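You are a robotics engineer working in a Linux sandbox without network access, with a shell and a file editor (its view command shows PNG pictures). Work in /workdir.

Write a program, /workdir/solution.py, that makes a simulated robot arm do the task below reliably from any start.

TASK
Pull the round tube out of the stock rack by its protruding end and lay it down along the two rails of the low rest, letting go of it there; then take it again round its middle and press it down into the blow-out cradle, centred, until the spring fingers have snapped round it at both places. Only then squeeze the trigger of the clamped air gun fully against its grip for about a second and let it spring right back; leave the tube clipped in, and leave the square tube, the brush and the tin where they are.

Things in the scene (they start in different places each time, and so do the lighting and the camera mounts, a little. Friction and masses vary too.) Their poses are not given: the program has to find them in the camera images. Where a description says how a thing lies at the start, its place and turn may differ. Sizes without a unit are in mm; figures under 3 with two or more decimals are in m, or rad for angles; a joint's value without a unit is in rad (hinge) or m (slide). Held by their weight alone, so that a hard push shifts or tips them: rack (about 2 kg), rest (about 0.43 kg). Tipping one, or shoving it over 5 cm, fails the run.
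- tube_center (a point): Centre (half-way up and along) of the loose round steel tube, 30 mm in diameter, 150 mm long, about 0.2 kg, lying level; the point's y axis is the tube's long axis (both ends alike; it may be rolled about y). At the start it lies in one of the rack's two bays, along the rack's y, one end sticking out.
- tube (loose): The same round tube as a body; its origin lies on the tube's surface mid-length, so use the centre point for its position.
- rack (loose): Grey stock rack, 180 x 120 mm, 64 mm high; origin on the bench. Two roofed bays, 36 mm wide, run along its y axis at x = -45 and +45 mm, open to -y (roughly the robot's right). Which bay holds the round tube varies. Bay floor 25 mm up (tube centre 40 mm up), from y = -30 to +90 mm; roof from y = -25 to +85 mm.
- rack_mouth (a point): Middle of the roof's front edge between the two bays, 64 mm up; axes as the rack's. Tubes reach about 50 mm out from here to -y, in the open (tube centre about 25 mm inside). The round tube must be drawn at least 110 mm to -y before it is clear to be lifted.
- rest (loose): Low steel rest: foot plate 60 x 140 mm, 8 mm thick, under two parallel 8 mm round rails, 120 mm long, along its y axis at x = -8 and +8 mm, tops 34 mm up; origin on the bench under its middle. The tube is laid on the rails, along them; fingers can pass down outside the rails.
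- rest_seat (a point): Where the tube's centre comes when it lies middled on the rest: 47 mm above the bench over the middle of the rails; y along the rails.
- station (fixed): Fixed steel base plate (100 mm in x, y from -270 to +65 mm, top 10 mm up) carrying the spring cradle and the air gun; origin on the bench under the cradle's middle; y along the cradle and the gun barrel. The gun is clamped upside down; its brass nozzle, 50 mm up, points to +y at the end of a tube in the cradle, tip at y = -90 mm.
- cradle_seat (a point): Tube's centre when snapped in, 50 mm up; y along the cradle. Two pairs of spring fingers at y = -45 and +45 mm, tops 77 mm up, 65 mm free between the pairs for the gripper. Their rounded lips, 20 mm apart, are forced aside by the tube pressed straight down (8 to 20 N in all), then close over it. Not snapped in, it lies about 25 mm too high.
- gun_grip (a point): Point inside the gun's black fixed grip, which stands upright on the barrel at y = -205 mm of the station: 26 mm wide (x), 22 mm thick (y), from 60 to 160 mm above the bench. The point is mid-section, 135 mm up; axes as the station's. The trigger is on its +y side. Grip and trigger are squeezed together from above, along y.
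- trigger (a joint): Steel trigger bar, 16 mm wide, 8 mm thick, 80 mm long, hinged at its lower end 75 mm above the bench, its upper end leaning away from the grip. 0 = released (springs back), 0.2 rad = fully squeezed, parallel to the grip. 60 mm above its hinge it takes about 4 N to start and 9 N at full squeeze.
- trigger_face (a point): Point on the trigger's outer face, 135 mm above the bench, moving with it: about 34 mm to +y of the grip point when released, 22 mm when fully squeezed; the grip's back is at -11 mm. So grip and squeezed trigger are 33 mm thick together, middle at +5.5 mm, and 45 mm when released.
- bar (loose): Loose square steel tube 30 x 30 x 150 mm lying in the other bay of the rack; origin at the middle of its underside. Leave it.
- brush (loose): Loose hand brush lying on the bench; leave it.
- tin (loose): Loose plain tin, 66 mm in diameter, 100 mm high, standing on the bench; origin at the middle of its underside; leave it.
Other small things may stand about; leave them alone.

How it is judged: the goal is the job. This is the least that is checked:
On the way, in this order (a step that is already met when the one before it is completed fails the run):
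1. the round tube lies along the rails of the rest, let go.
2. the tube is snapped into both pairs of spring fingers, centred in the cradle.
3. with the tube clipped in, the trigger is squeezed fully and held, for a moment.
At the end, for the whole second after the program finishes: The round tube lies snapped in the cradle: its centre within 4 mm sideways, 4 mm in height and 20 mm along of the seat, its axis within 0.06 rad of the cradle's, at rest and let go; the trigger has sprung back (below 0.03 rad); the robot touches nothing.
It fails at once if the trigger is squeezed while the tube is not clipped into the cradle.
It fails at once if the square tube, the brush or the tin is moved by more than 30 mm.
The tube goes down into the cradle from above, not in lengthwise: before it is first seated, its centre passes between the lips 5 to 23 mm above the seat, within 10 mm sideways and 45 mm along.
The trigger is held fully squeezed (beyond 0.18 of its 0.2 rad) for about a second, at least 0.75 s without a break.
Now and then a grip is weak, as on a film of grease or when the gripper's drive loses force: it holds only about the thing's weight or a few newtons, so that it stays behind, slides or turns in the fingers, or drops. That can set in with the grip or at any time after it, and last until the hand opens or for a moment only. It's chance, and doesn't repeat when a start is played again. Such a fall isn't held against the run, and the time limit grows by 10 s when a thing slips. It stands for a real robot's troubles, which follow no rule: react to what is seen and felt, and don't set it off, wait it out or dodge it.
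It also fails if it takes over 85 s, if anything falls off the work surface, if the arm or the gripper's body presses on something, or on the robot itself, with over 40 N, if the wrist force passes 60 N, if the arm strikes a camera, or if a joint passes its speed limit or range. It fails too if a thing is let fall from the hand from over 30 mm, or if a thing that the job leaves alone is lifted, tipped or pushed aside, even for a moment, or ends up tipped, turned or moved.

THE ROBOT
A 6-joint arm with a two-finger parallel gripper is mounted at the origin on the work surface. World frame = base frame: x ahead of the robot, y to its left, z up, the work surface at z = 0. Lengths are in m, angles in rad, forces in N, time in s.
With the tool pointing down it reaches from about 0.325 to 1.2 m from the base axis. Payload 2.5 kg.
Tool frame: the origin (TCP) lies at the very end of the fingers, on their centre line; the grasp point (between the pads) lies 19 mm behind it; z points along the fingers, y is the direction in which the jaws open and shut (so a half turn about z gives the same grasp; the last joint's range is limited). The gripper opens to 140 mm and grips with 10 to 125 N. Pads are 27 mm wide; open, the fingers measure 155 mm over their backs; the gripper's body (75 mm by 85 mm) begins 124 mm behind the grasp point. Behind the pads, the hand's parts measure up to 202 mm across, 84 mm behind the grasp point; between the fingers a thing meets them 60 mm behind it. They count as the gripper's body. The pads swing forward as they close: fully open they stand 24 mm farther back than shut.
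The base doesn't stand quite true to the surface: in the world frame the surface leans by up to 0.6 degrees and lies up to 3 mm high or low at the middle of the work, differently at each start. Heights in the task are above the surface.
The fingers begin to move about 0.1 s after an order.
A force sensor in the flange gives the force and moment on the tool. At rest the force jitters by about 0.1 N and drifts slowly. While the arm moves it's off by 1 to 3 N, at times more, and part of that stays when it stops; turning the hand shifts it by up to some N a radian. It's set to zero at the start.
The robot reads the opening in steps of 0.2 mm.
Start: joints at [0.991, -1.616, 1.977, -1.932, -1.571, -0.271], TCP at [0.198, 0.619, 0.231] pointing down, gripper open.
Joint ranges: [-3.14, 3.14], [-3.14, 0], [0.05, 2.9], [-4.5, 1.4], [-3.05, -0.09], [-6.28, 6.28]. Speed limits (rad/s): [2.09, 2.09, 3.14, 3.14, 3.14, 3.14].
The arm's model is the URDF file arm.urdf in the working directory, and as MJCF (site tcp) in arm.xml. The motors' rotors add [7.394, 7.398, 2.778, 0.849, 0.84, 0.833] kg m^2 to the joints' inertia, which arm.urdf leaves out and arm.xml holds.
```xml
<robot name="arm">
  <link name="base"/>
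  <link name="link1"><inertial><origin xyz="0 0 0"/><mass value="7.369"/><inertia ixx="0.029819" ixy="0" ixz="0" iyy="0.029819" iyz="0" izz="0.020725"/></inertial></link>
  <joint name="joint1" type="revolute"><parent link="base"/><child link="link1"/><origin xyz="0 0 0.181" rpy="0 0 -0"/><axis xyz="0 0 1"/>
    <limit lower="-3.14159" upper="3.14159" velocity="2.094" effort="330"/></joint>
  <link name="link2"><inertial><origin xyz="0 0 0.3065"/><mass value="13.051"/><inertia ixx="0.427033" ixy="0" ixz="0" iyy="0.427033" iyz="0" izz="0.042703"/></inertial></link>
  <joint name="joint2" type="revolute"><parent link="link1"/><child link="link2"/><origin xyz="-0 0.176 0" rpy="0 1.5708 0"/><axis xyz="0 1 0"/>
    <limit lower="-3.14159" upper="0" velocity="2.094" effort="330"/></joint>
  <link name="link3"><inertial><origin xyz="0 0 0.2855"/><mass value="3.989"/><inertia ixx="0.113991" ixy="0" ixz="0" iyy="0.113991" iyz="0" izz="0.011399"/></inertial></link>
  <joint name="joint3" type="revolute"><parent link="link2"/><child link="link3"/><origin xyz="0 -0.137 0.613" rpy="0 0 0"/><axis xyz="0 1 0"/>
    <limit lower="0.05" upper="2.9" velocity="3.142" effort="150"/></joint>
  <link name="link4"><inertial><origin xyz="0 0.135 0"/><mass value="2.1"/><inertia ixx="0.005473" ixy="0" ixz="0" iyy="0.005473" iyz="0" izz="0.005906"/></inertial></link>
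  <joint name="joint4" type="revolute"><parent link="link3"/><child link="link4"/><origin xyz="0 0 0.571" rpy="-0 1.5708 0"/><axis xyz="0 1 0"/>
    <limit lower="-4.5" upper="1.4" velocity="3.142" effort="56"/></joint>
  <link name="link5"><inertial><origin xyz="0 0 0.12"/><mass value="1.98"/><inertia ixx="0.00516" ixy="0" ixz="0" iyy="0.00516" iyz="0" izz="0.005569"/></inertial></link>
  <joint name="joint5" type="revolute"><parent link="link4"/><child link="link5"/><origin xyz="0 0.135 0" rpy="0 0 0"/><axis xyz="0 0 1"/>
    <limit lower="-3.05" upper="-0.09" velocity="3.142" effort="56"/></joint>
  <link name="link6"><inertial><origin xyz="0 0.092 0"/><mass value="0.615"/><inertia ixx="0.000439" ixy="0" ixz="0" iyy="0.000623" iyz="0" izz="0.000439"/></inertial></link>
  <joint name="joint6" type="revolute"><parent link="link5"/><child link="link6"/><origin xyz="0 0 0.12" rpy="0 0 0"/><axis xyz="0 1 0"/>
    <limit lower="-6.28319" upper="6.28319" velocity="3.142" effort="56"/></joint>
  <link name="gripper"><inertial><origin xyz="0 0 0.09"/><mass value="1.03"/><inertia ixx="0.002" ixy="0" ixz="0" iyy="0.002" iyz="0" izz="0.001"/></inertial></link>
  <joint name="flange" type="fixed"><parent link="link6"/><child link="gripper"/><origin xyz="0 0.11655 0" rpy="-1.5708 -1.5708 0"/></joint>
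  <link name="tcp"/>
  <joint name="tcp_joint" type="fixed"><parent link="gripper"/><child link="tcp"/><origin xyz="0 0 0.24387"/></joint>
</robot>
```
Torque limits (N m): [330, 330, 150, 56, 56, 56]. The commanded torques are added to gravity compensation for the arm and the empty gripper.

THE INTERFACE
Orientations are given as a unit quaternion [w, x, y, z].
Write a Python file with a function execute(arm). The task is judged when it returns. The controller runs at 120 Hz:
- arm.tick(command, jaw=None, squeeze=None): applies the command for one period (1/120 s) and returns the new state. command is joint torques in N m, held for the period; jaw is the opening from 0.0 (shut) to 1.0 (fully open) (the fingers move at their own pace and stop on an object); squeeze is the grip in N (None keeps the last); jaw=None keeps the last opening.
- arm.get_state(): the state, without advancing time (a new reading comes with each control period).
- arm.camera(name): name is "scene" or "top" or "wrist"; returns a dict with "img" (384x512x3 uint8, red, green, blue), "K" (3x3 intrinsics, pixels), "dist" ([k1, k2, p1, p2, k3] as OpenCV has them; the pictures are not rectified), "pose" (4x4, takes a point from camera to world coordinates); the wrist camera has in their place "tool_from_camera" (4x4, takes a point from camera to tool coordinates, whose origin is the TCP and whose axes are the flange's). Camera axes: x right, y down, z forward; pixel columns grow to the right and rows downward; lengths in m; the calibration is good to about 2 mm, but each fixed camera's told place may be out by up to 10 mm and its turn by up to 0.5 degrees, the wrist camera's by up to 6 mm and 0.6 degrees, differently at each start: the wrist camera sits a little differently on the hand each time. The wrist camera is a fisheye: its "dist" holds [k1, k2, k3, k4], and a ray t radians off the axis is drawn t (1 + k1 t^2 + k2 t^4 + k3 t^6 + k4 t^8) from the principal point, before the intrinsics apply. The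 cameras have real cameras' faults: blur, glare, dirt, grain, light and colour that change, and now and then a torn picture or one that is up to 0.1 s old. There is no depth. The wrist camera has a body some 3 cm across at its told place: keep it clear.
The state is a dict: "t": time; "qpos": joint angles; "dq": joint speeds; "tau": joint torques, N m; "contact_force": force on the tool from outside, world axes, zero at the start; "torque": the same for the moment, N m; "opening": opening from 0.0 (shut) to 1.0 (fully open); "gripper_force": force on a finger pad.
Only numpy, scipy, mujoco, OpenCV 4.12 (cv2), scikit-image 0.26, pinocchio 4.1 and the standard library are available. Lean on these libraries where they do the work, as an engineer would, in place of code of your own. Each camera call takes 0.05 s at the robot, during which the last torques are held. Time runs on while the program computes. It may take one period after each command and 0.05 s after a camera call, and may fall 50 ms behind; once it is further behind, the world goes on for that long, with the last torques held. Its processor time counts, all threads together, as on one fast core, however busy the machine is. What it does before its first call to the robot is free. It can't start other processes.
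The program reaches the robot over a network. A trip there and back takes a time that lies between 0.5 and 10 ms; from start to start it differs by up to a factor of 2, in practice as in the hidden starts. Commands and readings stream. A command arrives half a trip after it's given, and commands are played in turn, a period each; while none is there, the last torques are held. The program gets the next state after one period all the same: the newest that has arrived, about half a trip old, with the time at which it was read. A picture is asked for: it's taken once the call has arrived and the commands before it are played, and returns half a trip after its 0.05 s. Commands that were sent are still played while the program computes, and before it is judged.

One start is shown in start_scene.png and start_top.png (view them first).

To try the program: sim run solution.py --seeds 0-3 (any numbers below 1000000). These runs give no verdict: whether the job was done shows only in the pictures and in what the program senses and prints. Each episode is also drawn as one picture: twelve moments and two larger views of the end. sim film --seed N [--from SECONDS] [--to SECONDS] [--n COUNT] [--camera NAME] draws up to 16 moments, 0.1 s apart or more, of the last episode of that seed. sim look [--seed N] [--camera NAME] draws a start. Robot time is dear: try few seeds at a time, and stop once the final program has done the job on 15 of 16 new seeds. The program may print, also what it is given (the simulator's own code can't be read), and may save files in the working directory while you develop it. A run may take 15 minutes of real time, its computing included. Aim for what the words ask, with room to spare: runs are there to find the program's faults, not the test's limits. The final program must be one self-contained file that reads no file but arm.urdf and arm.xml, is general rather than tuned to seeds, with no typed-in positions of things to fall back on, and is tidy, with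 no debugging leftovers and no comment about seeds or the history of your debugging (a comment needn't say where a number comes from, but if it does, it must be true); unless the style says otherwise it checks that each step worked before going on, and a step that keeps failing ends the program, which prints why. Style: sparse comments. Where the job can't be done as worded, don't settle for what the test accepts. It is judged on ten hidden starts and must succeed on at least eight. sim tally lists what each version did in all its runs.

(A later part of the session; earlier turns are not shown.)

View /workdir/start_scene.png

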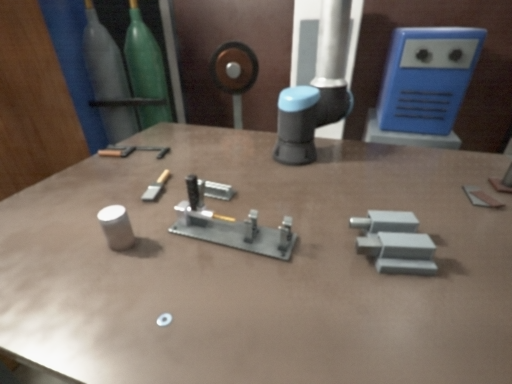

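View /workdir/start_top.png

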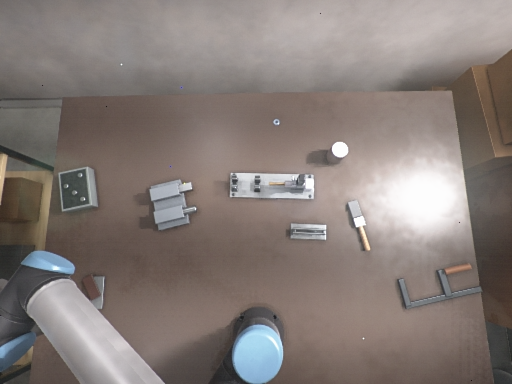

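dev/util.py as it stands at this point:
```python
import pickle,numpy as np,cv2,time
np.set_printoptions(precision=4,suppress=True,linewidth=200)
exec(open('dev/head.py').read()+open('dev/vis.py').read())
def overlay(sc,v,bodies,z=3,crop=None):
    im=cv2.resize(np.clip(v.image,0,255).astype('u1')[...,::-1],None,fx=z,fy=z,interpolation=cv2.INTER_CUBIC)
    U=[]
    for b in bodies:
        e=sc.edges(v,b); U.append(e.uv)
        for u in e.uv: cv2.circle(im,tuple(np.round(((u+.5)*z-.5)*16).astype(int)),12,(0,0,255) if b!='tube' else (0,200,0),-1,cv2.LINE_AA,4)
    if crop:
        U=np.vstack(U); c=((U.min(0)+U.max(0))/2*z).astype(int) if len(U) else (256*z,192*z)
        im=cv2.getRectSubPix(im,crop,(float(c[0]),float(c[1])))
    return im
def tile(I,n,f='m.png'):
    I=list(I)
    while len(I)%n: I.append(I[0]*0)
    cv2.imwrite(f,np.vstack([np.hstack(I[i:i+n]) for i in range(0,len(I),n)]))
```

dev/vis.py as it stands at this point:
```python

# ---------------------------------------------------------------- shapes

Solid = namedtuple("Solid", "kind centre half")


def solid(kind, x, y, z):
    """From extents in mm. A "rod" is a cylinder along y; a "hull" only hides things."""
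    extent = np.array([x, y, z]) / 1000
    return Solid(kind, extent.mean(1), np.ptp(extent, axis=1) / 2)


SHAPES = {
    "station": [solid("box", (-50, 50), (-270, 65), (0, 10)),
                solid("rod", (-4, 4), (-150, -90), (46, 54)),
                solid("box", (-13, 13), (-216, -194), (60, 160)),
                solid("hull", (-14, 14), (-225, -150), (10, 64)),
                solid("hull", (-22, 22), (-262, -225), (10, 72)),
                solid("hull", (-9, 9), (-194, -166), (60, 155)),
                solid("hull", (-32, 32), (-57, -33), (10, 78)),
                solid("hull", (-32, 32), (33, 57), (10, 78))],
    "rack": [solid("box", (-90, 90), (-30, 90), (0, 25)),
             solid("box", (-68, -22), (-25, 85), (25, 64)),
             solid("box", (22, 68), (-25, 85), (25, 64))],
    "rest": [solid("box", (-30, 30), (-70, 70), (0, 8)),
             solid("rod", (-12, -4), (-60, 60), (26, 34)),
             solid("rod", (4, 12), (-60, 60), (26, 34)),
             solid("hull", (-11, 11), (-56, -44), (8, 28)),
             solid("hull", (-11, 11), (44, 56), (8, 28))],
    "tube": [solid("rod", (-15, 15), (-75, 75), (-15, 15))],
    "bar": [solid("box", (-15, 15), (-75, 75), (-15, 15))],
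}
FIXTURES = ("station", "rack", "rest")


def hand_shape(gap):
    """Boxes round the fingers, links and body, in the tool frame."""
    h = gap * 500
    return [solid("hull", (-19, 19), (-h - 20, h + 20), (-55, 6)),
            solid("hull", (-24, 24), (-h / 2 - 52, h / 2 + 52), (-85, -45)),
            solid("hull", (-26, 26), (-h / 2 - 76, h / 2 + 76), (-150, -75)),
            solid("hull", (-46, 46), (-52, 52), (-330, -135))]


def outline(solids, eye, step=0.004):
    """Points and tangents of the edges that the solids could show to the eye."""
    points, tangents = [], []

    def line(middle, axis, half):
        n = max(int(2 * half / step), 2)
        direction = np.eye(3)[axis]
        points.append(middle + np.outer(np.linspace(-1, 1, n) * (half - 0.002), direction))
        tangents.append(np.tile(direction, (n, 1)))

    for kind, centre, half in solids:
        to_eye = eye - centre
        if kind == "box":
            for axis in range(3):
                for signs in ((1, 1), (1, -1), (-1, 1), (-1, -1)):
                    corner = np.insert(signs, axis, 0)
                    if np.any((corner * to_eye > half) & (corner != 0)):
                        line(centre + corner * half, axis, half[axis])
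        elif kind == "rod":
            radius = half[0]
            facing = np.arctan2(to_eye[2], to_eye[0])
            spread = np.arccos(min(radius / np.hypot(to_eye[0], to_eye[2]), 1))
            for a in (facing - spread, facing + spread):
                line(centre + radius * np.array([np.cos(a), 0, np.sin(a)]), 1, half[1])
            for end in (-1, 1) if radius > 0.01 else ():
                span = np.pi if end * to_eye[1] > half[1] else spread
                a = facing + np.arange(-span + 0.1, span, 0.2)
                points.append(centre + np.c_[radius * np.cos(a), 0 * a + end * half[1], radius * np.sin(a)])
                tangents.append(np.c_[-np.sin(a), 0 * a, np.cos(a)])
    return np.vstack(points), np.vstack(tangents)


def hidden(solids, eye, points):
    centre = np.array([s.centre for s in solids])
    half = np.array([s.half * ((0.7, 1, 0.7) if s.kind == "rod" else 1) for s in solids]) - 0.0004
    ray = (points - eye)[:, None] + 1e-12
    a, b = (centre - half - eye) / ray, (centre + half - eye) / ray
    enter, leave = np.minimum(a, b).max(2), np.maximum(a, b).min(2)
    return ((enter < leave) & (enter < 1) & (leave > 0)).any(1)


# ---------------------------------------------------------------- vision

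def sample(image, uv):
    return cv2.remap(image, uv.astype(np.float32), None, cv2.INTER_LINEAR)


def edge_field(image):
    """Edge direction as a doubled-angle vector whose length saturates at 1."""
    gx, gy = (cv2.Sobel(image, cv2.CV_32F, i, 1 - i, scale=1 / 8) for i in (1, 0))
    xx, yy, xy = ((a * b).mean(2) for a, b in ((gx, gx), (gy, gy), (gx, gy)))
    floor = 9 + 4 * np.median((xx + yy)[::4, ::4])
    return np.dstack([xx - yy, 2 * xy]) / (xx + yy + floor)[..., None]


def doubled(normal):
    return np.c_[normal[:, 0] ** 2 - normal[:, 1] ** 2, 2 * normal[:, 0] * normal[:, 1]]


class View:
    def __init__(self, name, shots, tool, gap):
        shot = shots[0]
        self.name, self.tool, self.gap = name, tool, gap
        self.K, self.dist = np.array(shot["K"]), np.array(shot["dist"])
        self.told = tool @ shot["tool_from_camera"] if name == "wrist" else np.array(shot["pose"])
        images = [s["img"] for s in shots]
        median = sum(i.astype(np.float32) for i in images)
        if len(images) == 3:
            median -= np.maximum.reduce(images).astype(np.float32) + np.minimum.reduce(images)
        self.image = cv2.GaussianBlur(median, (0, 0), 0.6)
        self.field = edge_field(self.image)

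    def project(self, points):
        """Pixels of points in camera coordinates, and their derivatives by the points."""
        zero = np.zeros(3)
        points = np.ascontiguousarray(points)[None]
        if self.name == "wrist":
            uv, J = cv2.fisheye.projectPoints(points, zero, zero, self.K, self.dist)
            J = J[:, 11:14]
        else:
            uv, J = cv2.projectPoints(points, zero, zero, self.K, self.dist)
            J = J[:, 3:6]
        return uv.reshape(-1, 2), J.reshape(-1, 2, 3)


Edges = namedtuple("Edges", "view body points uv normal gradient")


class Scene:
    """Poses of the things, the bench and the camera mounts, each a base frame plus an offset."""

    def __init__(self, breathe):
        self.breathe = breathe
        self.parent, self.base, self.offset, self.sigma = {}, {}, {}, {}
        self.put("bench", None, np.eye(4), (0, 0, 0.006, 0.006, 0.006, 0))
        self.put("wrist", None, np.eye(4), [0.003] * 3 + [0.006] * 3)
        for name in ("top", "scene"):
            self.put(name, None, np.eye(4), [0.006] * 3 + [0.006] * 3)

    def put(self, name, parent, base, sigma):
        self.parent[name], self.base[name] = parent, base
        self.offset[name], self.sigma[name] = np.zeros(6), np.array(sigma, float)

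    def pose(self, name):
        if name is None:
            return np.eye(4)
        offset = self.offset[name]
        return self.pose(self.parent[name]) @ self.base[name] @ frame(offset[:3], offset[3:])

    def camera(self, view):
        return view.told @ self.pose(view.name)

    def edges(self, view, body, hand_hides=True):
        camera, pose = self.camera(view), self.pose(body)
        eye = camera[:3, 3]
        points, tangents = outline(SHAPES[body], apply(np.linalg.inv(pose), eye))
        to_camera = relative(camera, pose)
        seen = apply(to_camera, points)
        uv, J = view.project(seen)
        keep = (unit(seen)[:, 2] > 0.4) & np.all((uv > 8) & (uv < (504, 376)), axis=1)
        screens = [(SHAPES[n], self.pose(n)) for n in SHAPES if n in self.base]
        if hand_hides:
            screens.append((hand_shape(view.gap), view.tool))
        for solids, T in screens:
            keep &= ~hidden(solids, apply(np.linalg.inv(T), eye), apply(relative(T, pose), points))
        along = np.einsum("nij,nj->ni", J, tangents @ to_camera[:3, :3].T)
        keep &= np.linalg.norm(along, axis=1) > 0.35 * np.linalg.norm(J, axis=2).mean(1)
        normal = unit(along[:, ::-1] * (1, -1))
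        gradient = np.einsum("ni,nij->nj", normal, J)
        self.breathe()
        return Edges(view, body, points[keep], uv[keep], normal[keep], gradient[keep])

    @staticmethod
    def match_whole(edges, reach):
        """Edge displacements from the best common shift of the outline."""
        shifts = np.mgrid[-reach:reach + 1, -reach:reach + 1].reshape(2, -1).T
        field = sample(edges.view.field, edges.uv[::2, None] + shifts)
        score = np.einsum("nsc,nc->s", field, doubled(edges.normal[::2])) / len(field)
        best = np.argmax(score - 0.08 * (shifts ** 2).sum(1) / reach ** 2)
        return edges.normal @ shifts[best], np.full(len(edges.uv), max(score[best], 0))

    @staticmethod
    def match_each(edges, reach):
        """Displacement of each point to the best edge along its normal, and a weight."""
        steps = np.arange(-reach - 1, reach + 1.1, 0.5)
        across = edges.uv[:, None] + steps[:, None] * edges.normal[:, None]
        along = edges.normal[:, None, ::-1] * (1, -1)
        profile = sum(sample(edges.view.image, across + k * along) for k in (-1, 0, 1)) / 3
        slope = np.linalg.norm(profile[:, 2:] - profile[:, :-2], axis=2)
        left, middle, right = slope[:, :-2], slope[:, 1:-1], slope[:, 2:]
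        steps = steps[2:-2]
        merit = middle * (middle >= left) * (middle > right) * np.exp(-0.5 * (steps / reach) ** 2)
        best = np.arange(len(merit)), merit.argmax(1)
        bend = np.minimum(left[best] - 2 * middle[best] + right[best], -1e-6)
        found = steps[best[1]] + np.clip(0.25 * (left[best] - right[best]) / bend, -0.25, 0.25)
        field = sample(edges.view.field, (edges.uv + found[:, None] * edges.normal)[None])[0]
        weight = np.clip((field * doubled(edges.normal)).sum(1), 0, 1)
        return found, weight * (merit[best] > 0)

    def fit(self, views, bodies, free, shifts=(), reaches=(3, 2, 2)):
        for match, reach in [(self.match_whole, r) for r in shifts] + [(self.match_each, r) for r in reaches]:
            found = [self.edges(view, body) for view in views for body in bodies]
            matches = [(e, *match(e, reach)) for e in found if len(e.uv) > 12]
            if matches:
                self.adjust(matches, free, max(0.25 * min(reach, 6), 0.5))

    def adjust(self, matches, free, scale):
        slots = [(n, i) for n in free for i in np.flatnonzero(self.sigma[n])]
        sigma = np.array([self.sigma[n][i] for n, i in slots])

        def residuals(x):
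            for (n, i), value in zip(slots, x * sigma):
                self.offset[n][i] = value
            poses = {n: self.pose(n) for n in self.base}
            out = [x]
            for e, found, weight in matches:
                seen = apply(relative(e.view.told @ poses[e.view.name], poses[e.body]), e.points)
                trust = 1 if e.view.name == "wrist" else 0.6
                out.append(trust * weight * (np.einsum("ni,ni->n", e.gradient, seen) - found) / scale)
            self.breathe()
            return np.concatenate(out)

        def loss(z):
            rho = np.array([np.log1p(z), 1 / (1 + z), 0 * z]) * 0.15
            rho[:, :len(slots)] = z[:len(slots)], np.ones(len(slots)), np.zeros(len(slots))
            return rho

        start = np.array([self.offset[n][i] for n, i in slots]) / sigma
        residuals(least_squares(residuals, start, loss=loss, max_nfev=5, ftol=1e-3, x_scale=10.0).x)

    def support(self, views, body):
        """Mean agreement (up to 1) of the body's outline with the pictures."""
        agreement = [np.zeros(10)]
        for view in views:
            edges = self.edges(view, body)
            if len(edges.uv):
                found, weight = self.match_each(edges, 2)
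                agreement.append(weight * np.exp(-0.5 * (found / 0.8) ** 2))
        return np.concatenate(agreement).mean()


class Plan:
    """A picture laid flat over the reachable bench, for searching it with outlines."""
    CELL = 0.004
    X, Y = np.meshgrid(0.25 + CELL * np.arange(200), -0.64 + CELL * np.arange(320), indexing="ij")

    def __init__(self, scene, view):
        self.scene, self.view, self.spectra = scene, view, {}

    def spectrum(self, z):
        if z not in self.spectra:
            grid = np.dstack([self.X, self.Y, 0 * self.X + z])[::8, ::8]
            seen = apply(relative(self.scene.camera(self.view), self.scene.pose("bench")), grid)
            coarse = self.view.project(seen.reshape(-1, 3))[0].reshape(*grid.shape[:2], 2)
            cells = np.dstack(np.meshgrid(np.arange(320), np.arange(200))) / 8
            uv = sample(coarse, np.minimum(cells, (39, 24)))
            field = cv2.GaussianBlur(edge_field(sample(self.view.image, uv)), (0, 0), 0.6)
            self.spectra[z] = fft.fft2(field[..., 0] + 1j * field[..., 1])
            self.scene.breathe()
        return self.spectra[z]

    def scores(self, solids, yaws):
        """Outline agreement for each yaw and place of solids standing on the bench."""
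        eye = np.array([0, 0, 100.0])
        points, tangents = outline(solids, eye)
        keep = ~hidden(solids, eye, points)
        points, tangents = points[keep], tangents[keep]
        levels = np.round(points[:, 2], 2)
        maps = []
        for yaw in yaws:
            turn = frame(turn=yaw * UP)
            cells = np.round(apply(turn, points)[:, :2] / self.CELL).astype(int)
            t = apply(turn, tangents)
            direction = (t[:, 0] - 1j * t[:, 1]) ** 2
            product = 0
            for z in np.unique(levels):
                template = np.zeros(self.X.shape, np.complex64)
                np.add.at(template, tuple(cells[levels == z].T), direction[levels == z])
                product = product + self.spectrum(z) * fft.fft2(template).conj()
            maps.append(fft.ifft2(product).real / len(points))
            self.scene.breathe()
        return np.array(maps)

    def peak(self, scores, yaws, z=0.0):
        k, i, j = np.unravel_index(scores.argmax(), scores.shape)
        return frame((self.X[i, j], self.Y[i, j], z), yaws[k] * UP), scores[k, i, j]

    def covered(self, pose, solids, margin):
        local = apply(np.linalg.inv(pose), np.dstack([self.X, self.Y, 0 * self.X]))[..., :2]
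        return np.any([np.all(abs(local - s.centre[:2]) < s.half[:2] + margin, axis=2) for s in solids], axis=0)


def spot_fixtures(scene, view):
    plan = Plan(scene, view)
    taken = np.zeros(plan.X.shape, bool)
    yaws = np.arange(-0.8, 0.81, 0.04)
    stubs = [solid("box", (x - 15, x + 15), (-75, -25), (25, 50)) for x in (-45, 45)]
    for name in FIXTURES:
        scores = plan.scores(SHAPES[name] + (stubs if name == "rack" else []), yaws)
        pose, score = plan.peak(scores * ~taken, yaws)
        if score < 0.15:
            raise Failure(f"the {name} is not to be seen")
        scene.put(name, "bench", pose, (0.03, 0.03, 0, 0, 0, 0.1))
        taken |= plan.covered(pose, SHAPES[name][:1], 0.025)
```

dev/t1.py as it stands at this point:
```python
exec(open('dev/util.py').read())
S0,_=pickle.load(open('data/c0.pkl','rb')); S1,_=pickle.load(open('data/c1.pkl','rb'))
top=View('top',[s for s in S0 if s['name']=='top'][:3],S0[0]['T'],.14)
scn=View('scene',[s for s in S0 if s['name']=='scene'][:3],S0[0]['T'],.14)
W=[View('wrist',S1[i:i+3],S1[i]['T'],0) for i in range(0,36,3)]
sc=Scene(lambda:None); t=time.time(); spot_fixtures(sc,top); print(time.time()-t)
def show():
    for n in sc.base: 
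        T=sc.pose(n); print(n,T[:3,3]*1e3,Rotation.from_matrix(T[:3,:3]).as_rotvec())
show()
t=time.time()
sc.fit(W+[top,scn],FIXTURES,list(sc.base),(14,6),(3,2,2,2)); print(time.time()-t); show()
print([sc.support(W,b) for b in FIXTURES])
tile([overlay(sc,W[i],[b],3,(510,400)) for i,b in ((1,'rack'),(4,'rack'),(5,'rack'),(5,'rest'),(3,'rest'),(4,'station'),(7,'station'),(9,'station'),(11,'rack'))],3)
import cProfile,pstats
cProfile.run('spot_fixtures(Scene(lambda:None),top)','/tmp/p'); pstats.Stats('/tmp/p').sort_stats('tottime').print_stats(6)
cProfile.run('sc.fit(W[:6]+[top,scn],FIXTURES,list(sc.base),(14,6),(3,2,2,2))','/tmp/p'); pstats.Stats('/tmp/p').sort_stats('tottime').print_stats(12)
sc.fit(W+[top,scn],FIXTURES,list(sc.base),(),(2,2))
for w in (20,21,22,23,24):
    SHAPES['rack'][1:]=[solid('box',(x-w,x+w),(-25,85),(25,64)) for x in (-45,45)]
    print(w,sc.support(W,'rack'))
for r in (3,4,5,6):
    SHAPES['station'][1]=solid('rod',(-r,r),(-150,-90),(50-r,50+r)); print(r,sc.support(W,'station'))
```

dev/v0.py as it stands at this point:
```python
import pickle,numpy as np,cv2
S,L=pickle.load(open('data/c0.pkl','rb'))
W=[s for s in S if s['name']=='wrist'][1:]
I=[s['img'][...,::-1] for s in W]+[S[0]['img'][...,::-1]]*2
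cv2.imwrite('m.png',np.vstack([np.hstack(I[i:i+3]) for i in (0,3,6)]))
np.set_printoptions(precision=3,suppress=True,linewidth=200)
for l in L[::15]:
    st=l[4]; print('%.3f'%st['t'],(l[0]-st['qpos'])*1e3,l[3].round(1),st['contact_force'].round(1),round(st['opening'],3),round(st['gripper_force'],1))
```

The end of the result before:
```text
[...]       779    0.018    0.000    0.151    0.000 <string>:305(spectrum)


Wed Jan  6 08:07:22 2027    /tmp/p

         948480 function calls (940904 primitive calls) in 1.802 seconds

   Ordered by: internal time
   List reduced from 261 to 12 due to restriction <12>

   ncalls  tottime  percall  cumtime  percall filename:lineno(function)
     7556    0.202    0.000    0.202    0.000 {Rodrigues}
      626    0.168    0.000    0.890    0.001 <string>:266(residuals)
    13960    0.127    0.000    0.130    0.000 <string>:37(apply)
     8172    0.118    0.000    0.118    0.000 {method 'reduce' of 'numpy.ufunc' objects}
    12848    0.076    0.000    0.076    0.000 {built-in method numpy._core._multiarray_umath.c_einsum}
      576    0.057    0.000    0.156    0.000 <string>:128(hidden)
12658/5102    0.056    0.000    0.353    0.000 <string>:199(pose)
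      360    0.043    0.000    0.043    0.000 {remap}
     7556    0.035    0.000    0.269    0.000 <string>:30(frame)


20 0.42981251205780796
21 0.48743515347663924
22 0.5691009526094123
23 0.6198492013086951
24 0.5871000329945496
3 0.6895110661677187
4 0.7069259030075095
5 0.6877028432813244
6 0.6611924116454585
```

```bash
cd /workdir; python - <<'E'
s=open('dev/vis.py').read()
a=s.index('    def scores(self'); b=s.index('    def covered')
s=s[:a]+'''    def search(self, solids, yaws):
        """For each place, the best agreement with the solids' outline from above, and its yaw."""
        eye = 100 * UP
        points, tangents = outline(solids, eye)
        keep = ~hidden(solids, eye - (0.3, 0.3, 0), points) & ~hidden(solids, eye + (0.3, 0.3, 0), points)
        points, tangents = points[keep & (tangents[:, 2] == 0)], tangents[keep & (tangents[:, 2] == 0)]
        levels = np.round(points[:, 2], 2)
        best, best_yaw = np.zeros(self.X.shape, np.float32), np.zeros(self.X.shape)
        for yaw in yaws:
            turn = frame(turn=yaw * UP)
            cells = np.round(apply(turn, points)[:, :2] / self.CELL).astype(int)
            t = apply(turn, tangents)
            direction = (t[:, 0] - 1j * t[:, 1]) ** 2
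            product = 0
            for z in np.unique(levels):
                template = np.zeros(self.X.shape, np.complex64)
                np.add.at(template, tuple(cells[levels == z].T), direction[levels == z])
                product = product + self.spectrum(z) * fft.fft2(template).conj()
            score = fft.ifft2(product).real / len(points)
            best_yaw[score > best] = yaw
            np.maximum(best, score, out=best)
            self.scene.breathe()
        return best, best_yaw

    def peak(self, score, yaw):
        cell = np.unravel_index(score.argmax(), score.shape)
        return frame((self.X[cell], self.Y[cell], 0), yaw[cell] * UP), score[cell]

'''+s[b:]
s=s.replace('''        scores = plan.scores(SHAPES[name] + (stubs if name == "rack" else []), yaws)
        pose, score = plan.peak(scores * ~taken, yaws)
''','''        scores, turns = plan.search(SHAPES[name] + (stubs if name == "rack" else []), yaws)
        pose, score = plan.peak(scores * ~taken, turns)
        scene.dbg = getattr(scene,'dbg',[])+[round(float(x),2) for x in (score, plan.peak(scores * ~taken*~plan.covered(pose, SHAPES[name][:1], 0.0), turns)[1])]
''')
open('dev/vis.py','w').write(s)
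E
cat > dev/t2.py <<'E'
exec(open('dev/util.py').read())
S0,_=pickle.load(open('data/c0.pkl','rb'))
I=[]
for k in range(40):
    c=dict(S0[0]); c['img']=cv2.imread(f'looks/top_{k}.png')[...,::-1].copy()
    top=View('top',[c],c['T'],.14); sc=Scene(lambda:None); t=time.time()
    try: spot_fixtures(sc,top)
    except Failure as e: print(k,e); continue
    print(k,'%.2f'%(time.time()-t),sc.dbg,[np.r_[sc.pose(n)[:2,3],np.arctan2(sc.pose(n)[1,0],sc.pose(n)[0,0])].round(2) for n in FIXTURES])
    I.append(overlay(sc,top,FIXTURES,1.5)[190:400,190:570])
tile(I[:20],4,'m.png');tile(I[20:],4,'m2.png')
E
python dev/t2.py
```

View /workdir/m.png

View /workdir/m2.png

```text
0 0.58 [0.63, 0.35, 0.56, 0.31, 0.63, 0.45] [array([ 0.71,  0.16, -0.12]), array([ 0.49,  0.22, -0.24]), array([ 0.56, -0.  ,  0.12])]
1 0.52 [0.71, 0.39, 0.56, 0.29, 0.71, 0.54] [array([0.53, 0.04, 0.04]), array([0.53, 0.33, 0.44]), array([ 0.37, -0.26, -0.04])]
2 0.53 [0.63, 0.35, 0.47, 0.21, 0.48, 0.3] [array([ 0.59,  0.12, -0.04]), array([ 0.52,  0.29, -0.12]), array([ 0.46, -0.11, -0.16])]
3 0.49 [0.72, 0.36, 0.57, 0.27, 0.6, 0.41] [array([ 0.65, -0.08, -0.04]), array([ 0.58,  0.15, -0.12]), array([ 0.49, -0.11, -0.2 ])]
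4 0.55 [0.66, 0.34, 0.59, 0.28, 0.62, 0.41] [array([ 0.65, -0.  , -0.12]), array([ 0.62,  0.24, -0.2 ]), array([ 0.48, -0.25, -0.28])]
5 0.61 [0.74, 0.39, 0.61, 0.31, 0.64, 0.46] [array([0.58, 0.06, 0.  ]), array([0.4 , 0.25, 0.24]), array([ 0.45, -0.23, -0.16])]
6 0.52 [0.76, 0.37, 0.5, 0.29, 0.68, 0.45] [array([ 0.55, -0.01,  0.04]), array([0.47, 0.28, 0.32]), array([ 0.42, -0.04, -0.16])]
7 0.53 [0.71, 0.4, 0.58, 0.31, 0.71, 0.49] [array([ 0.57,  0.03, -0.2 ]), array([ 0.55,  0.22, -0.48]), array([ 0.4 , -0.18,  0.  ])]
8 0.52 [0.75, 0.36, 0.59, 0.25, 0.6, 0.46] [array([0.61, 0.15, 0.  ]), array([ 0.4 ,  0.22, -0.08]), array([ 0.6 , -0.24,  0.  ])]
9 0.61 [0.51, 0.3, 0.35, 0.18, 0.45, 0.29] [array([ 0.69, -0.02, -0.08]), array([ 0.55,  0.18, -0.4 ]), array([ 0.52, -0.16,  0.2 ])]
10 0.56 [0.71, 0.38, 0.62, 0.29, 0.63, 0.42] [array([ 0.69,  0.1 , -0.12]), array([ 0.47,  0.18, -0.56]), array([ 0.37, -0.23,  0.12])]
11 0.48 [0.67, 0.36, 0.37, 0.21, 0.37, 0.27] [array([ 0.6 , -0.04, -0.08]), array([ 0.56,  0.24, -0.64]), array([ 0.47, -0.16, -0.28])]
12 0.51 [0.75, 0.37, 0.67, 0.29, 0.66, 0.48] [array([0.58, 0.2 , 0.04]), array([0.38, 0.22, 0.08]), array([ 0.47, -0.2 , -0.16])]
13 0.50 [0.67, 0.36, 0.54, 0.21, 0.61, 0.38] [array([0.68, 0.04, 0.04]), array([ 0.51,  0.19, -0.08]), array([ 0.39, -0.21, -0.28])]
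14 0.56 [0.72, 0.36, 0.58, 0.32, 0.66, 0.45] [array([ 0.6 ,  0.02, -0.16]), array([0.62, 0.23, 0.12]), array([ 0.42, -0.14,  0.08])]
15 0.50 [0.73, 0.36, 0.58, 0.25, 0.62, 0.44] [array([0.61, 0.04, 0.  ]), array([ 0.45,  0.25, -0.44]), array([ 0.41, -0.2 , -0.16])]
16 0.59 [0.68, 0.41, 0.51, 0.24, 0.64, 0.44] [array([ 0.59, -0.01, -0.08]), array([0.43, 0.38, 0.4 ]), array([ 0.45, -0.17,  0.  ])]
17 0.59 [0.68, 0.37, 0.57, 0.27, 0.7, 0.44] [array([ 0.67, -0.04, -0.04]), array([0.45, 0.27, 0.16]), array([ 0.43, -0.14,  0.  ])]
18 0.65 [0.68, 0.39, 0.52, 0.25, 0.64, 0.49] [array([0.71, 0.04, 0.  ]), array([ 0.59,  0.23, -0.2 ]), array([ 0.57, -0.26, -0.04])]
19 0.66 [0.7, 0.37, 0.53, 0.25, 0.66, 0.48] [array([ 0.62,  0.05, -0.04]), array([ 0.54,  0.32, -0.04]), array([ 0.42, -0.04,  0.  ])]
20 0.54 [0.75, 0.39, 0.54, 0.28, 0.59, 0.46] [array([ 0.61,  0.1 , -0.08]), array([0.51, 0.33, 0.2 ]), array([ 0.52, -0.28,  0.2 ])]
21 0.59 [0.72, 0.36, 0.57, 0.27, 0.73, 0.5] [array([0.58, 0.04, 0.2 ]), array([ 0.43,  0.3 , -0.04]), array([ 0.41, -0.23, -0.04])]
22 0.61 [0.67, 0.35, 0.58, 0.26, 0.65, 0.51] [array([ 0.7 ,  0.15, -0.2 ]), array([ 0.51,  0.25, -0.32]), array([ 0.54, -0.23,  0.  ])]
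23 0.57 [0.71, 0.4, 0.52, 0.34, 0.67, 0.45] [array([ 0.6 ,  0.08, -0.08]), array([ 0.6 ,  0.28, -0.44]), array([ 0.46, -0.08, -0.2 ])]
24 0.49 [0.76, 0.39, 0.56, 0.27, 0.7, 0.47] [array([ 0.59,  0.01, -0.08]), array([ 0.43,  0.3 , -0.16]), array([ 0.37, -0.22, -0.28])]
25 0.53 [0.64, 0.36, 0.54, 0.24, 0.66, 0.42] [array([ 0.66, -0.04,  0.08]), array([ 0.54,  0.12, -0.64]), array([ 0.48, -0.18,  0.08])]
26 0.48 [0.71, 0.42, 0.63, 0.29, 0.61, 0.45] [array([ 0.65, -0.01, -0.08]), array([0.53, 0.28, 0.36]), array([ 0.46, -0.14, -0.24])]
27 0.43 [0.73, 0.41, 0.55, 0.3, 0.69, 0.45] [array([ 0.65,  0.14, -0.12]), array([ 0.41,  0.33, -0.04]), array([ 0.5 , -0.26, -0.2 ])]
28 0.48 [0.69, 0.4, 0.58, 0.32, 0.63, 0.41] [array([ 0.69,  0.09, -0.04]), array([ 0.46,  0.21, -0.36]), array([ 0.5 , -0.18,  0.12])]
29 0.56 [0.74, 0.38, 0.61, 0.3, 0.67, 0.49] [array([ 0.59,  0.14, -0.12]), array([ 0.41,  0.26, -0.52]), array([ 0.42, -0.18, -0.2 ])]
30 0.46 [0.79, 0.39, 0.58, 0.29, 0.7, 0.53] [array([0.54, 0.01, 0.  ]), array([ 0.41,  0.23, -0.2 ]), array([ 0.42, -0.14, -0.24])]
31 0.50 [0.63, 0.37, 0.49, 0.2, 0.53, 0.37] [array([ 0.64, -0.02,  0.2 ]), array([0.51, 0.29, 0.2 ]), array([ 0.48, -0.25, -0.08])]
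32 0.51 [0.72, 0.43, 0.6, 0.27, 0.66, 0.42] [array([0.67, 0.03, 0.  ]), array([0.52, 0.29, 0.32]), array([ 0.55, -0.06,  0.08])]
33 0.54 [0.61, 0.32, 0.56, 0.26, 0.74, 0.52] [array([ 0.71,  0.12, -0.16]), array([0.52, 0.32, 0.12]), array([ 0.51, -0.14, -0.04])]
34 0.48 [0.71, 0.38, 0.55, 0.26, 0.65, 0.44] [array([0.57, 0.12, 0.04]), array([0.39, 0.27, 0.08]), array([ 0.43, -0.17,  0.2 ])]
35 0.49 [0.72, 0.37, 0.56, 0.28, 0.67, 0.47] [array([ 0.56,  0.06, -0.12]), array([ 0.55,  0.26, -0.28]), array([ 0.52, -0.32,  0.16])]
36 0.49 [0.72, 0.36, 0.43, 0.24, 0.67, 0.49] [array([0.66, 0.18, 0.12]), array([0.31, 0.35, 0.68]), array([ 0.58, -0.17,  0.28])]
37 0.52 [0.69, 0.38, 0.5, 0.34, 0.69, 0.47] [array([0.69, 0.08, 0.04]), array([0.42, 0.22, 0.12]), array([ 0.5 , -0.17, -0.2 ])]
38 0.52 [0.66, 0.36, 0.56, 0.28, 0.76, 0.51] [array([ 0.73,  0.14, -0.16]), array([0.61, 0.31, 0.  ]), array([ 0.59, -0.21, -0.08])]
39 0.48 [0.69, 0.42, 0.57, 0.29, 0.71, 0.47] [array([0.69, 0.01, 0.08]), array([ 0.54,  0.17, -0.2 ]), array([ 0.57, -0.12, -0.08])]
```

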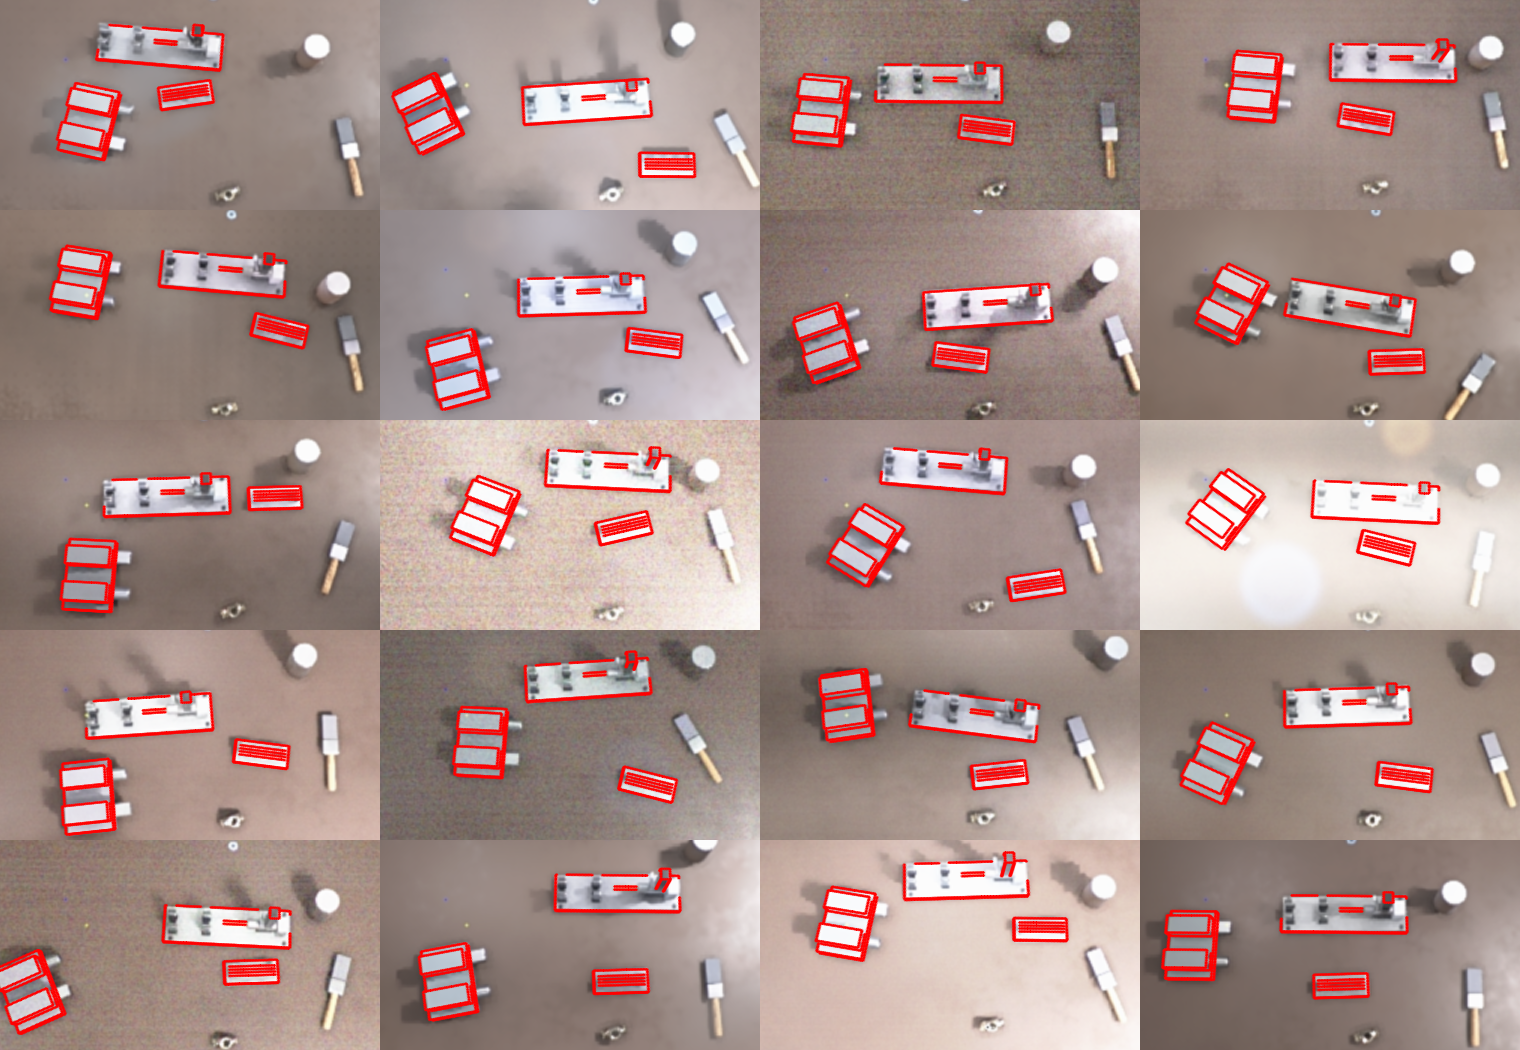

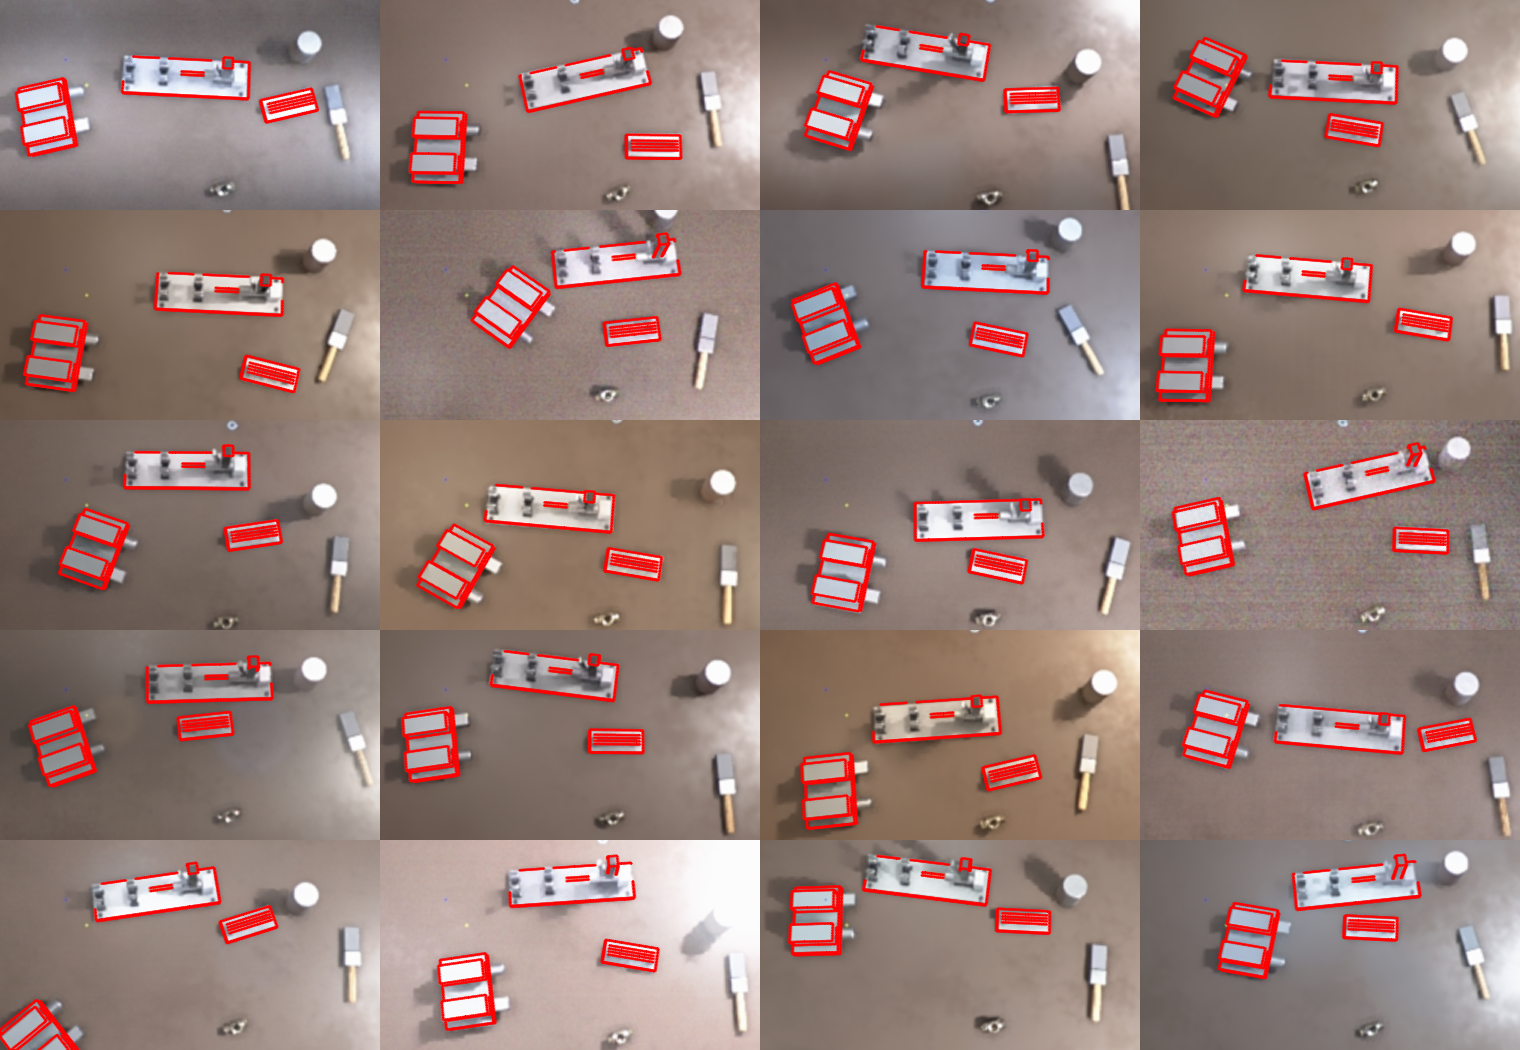

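```bash
cd /workdir; for s in 2 7 14 23 35 25; do f=$(sim look --seed $s --camera scene | cut -d' ' -f2); mv $f looks/scene_$s.png; done; python -c "
import cv2,numpy as np
R=[]
for s in (2,7,14,23,35,25):
    a=cv2.resize(cv2.imread(f'looks/top_{s}.png')[140:240,130:290],None,fx=3,fy=3,interpolation=cv2.INTER_CUBIC)
    b=cv2.resize(cv2.imread(f'looks/scene_{s}.png')[170:320,260:440],None,fx=2,fy=2,interpolation=cv2.INTER_CUBIC)
    R.append(np.hstack([a,b]))
cv2.imwrite('m.png',np.vstack([np.hstack(R[i:i+2]) for i in (0,2,4)]))"
```

View /workdir/m.png

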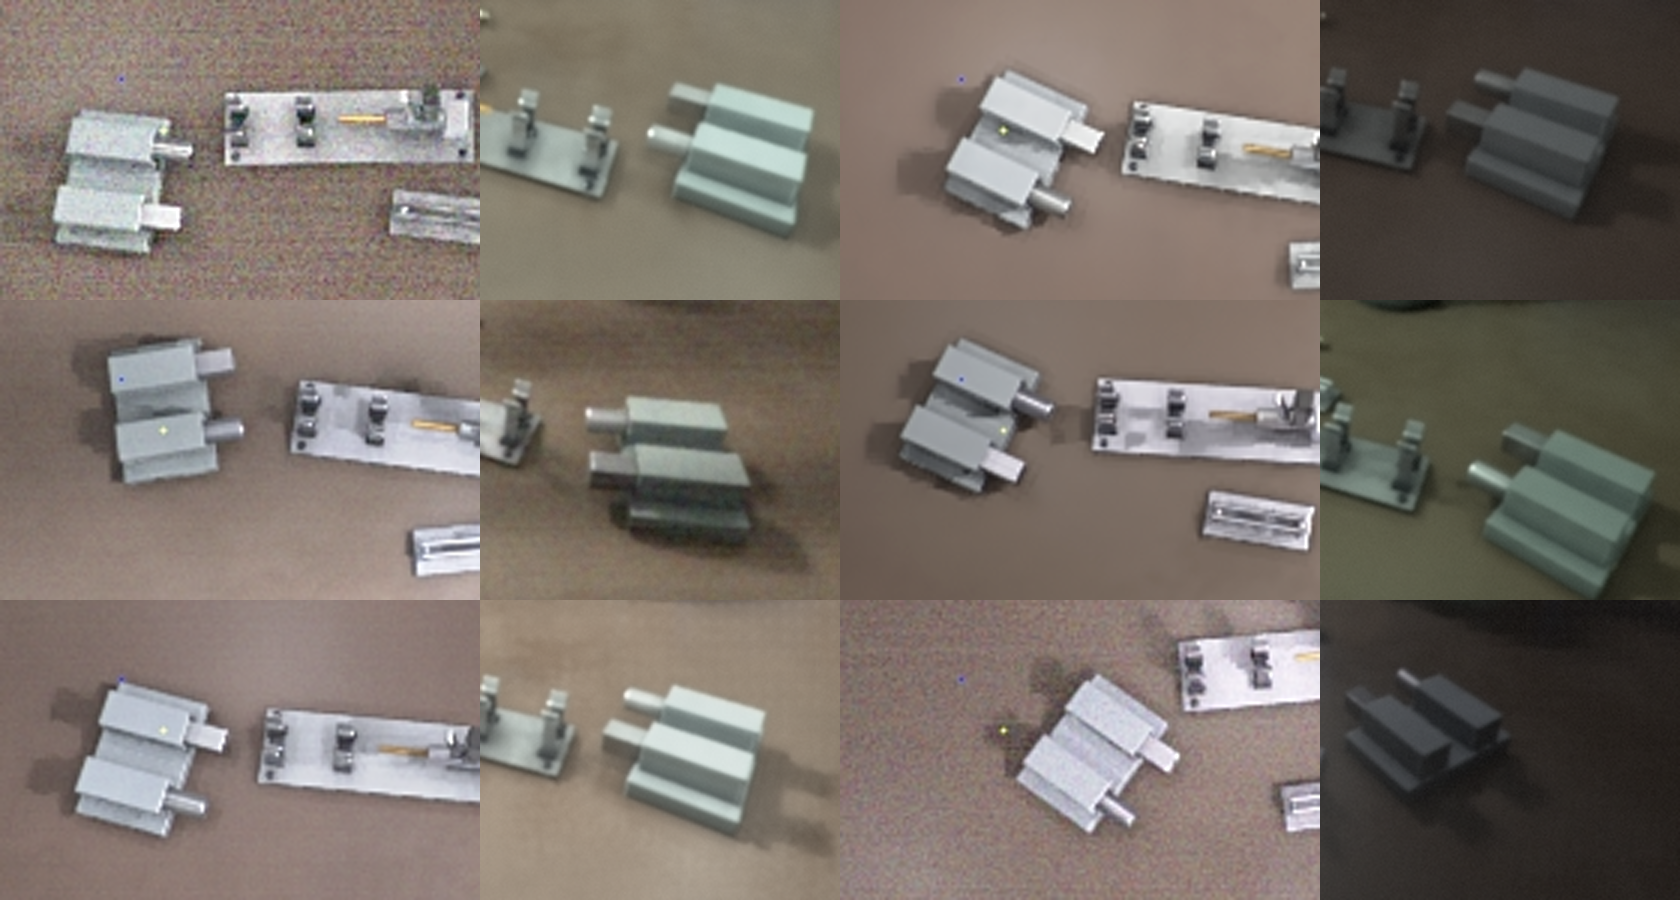

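```bash
cd /workdir; cat > dev/t3.py <<'E'
exec(open('dev/t1.py').read().split('print([sc.support')[0])
def ortho(v,body,o,a,b,na,nb,k=6):
    A,B=np.meshgrid(np.arange(na*k)/k,np.arange(nb*k)/k)
    P=(np.array(o)+A[...,None]*a+B[...,None]*b)/1000
    uv=v.project(apply(relative(sc.camera(v),sc.pose(body)),P.reshape(-1,3)))[0].reshape(*A.shape,2)
    im=cv2.remap(v.image,uv.astype('f4'),None,cv2.INTER_CUBIC).clip(0,255); im=(255*(im/255)**2).astype('u1')[...,::-1].copy()
    for i in range(0,na,10):
        for j in range(0,nb,10): cv2.circle(im,(i*k,j*k),1,(0,0,255),-1)
    return im
X,Y,Z=np.eye(3)
I=[ortho(W[i],'station',(-40,y,90),X,-Z,80,90) for i,y in ((5,36),(4,36),(3,36))]
I+=[ortho(W[i],'station',(40,90,z),-Y,-X,80,90) for i,z in ((7,20),(6,77))]
I+=[ortho(W[5],'rack',(5,-25,90),X,-Z,80,90)]
tile(I,3)
E
python dev/t3.py >/dev/null
```

View /workdir/m.png

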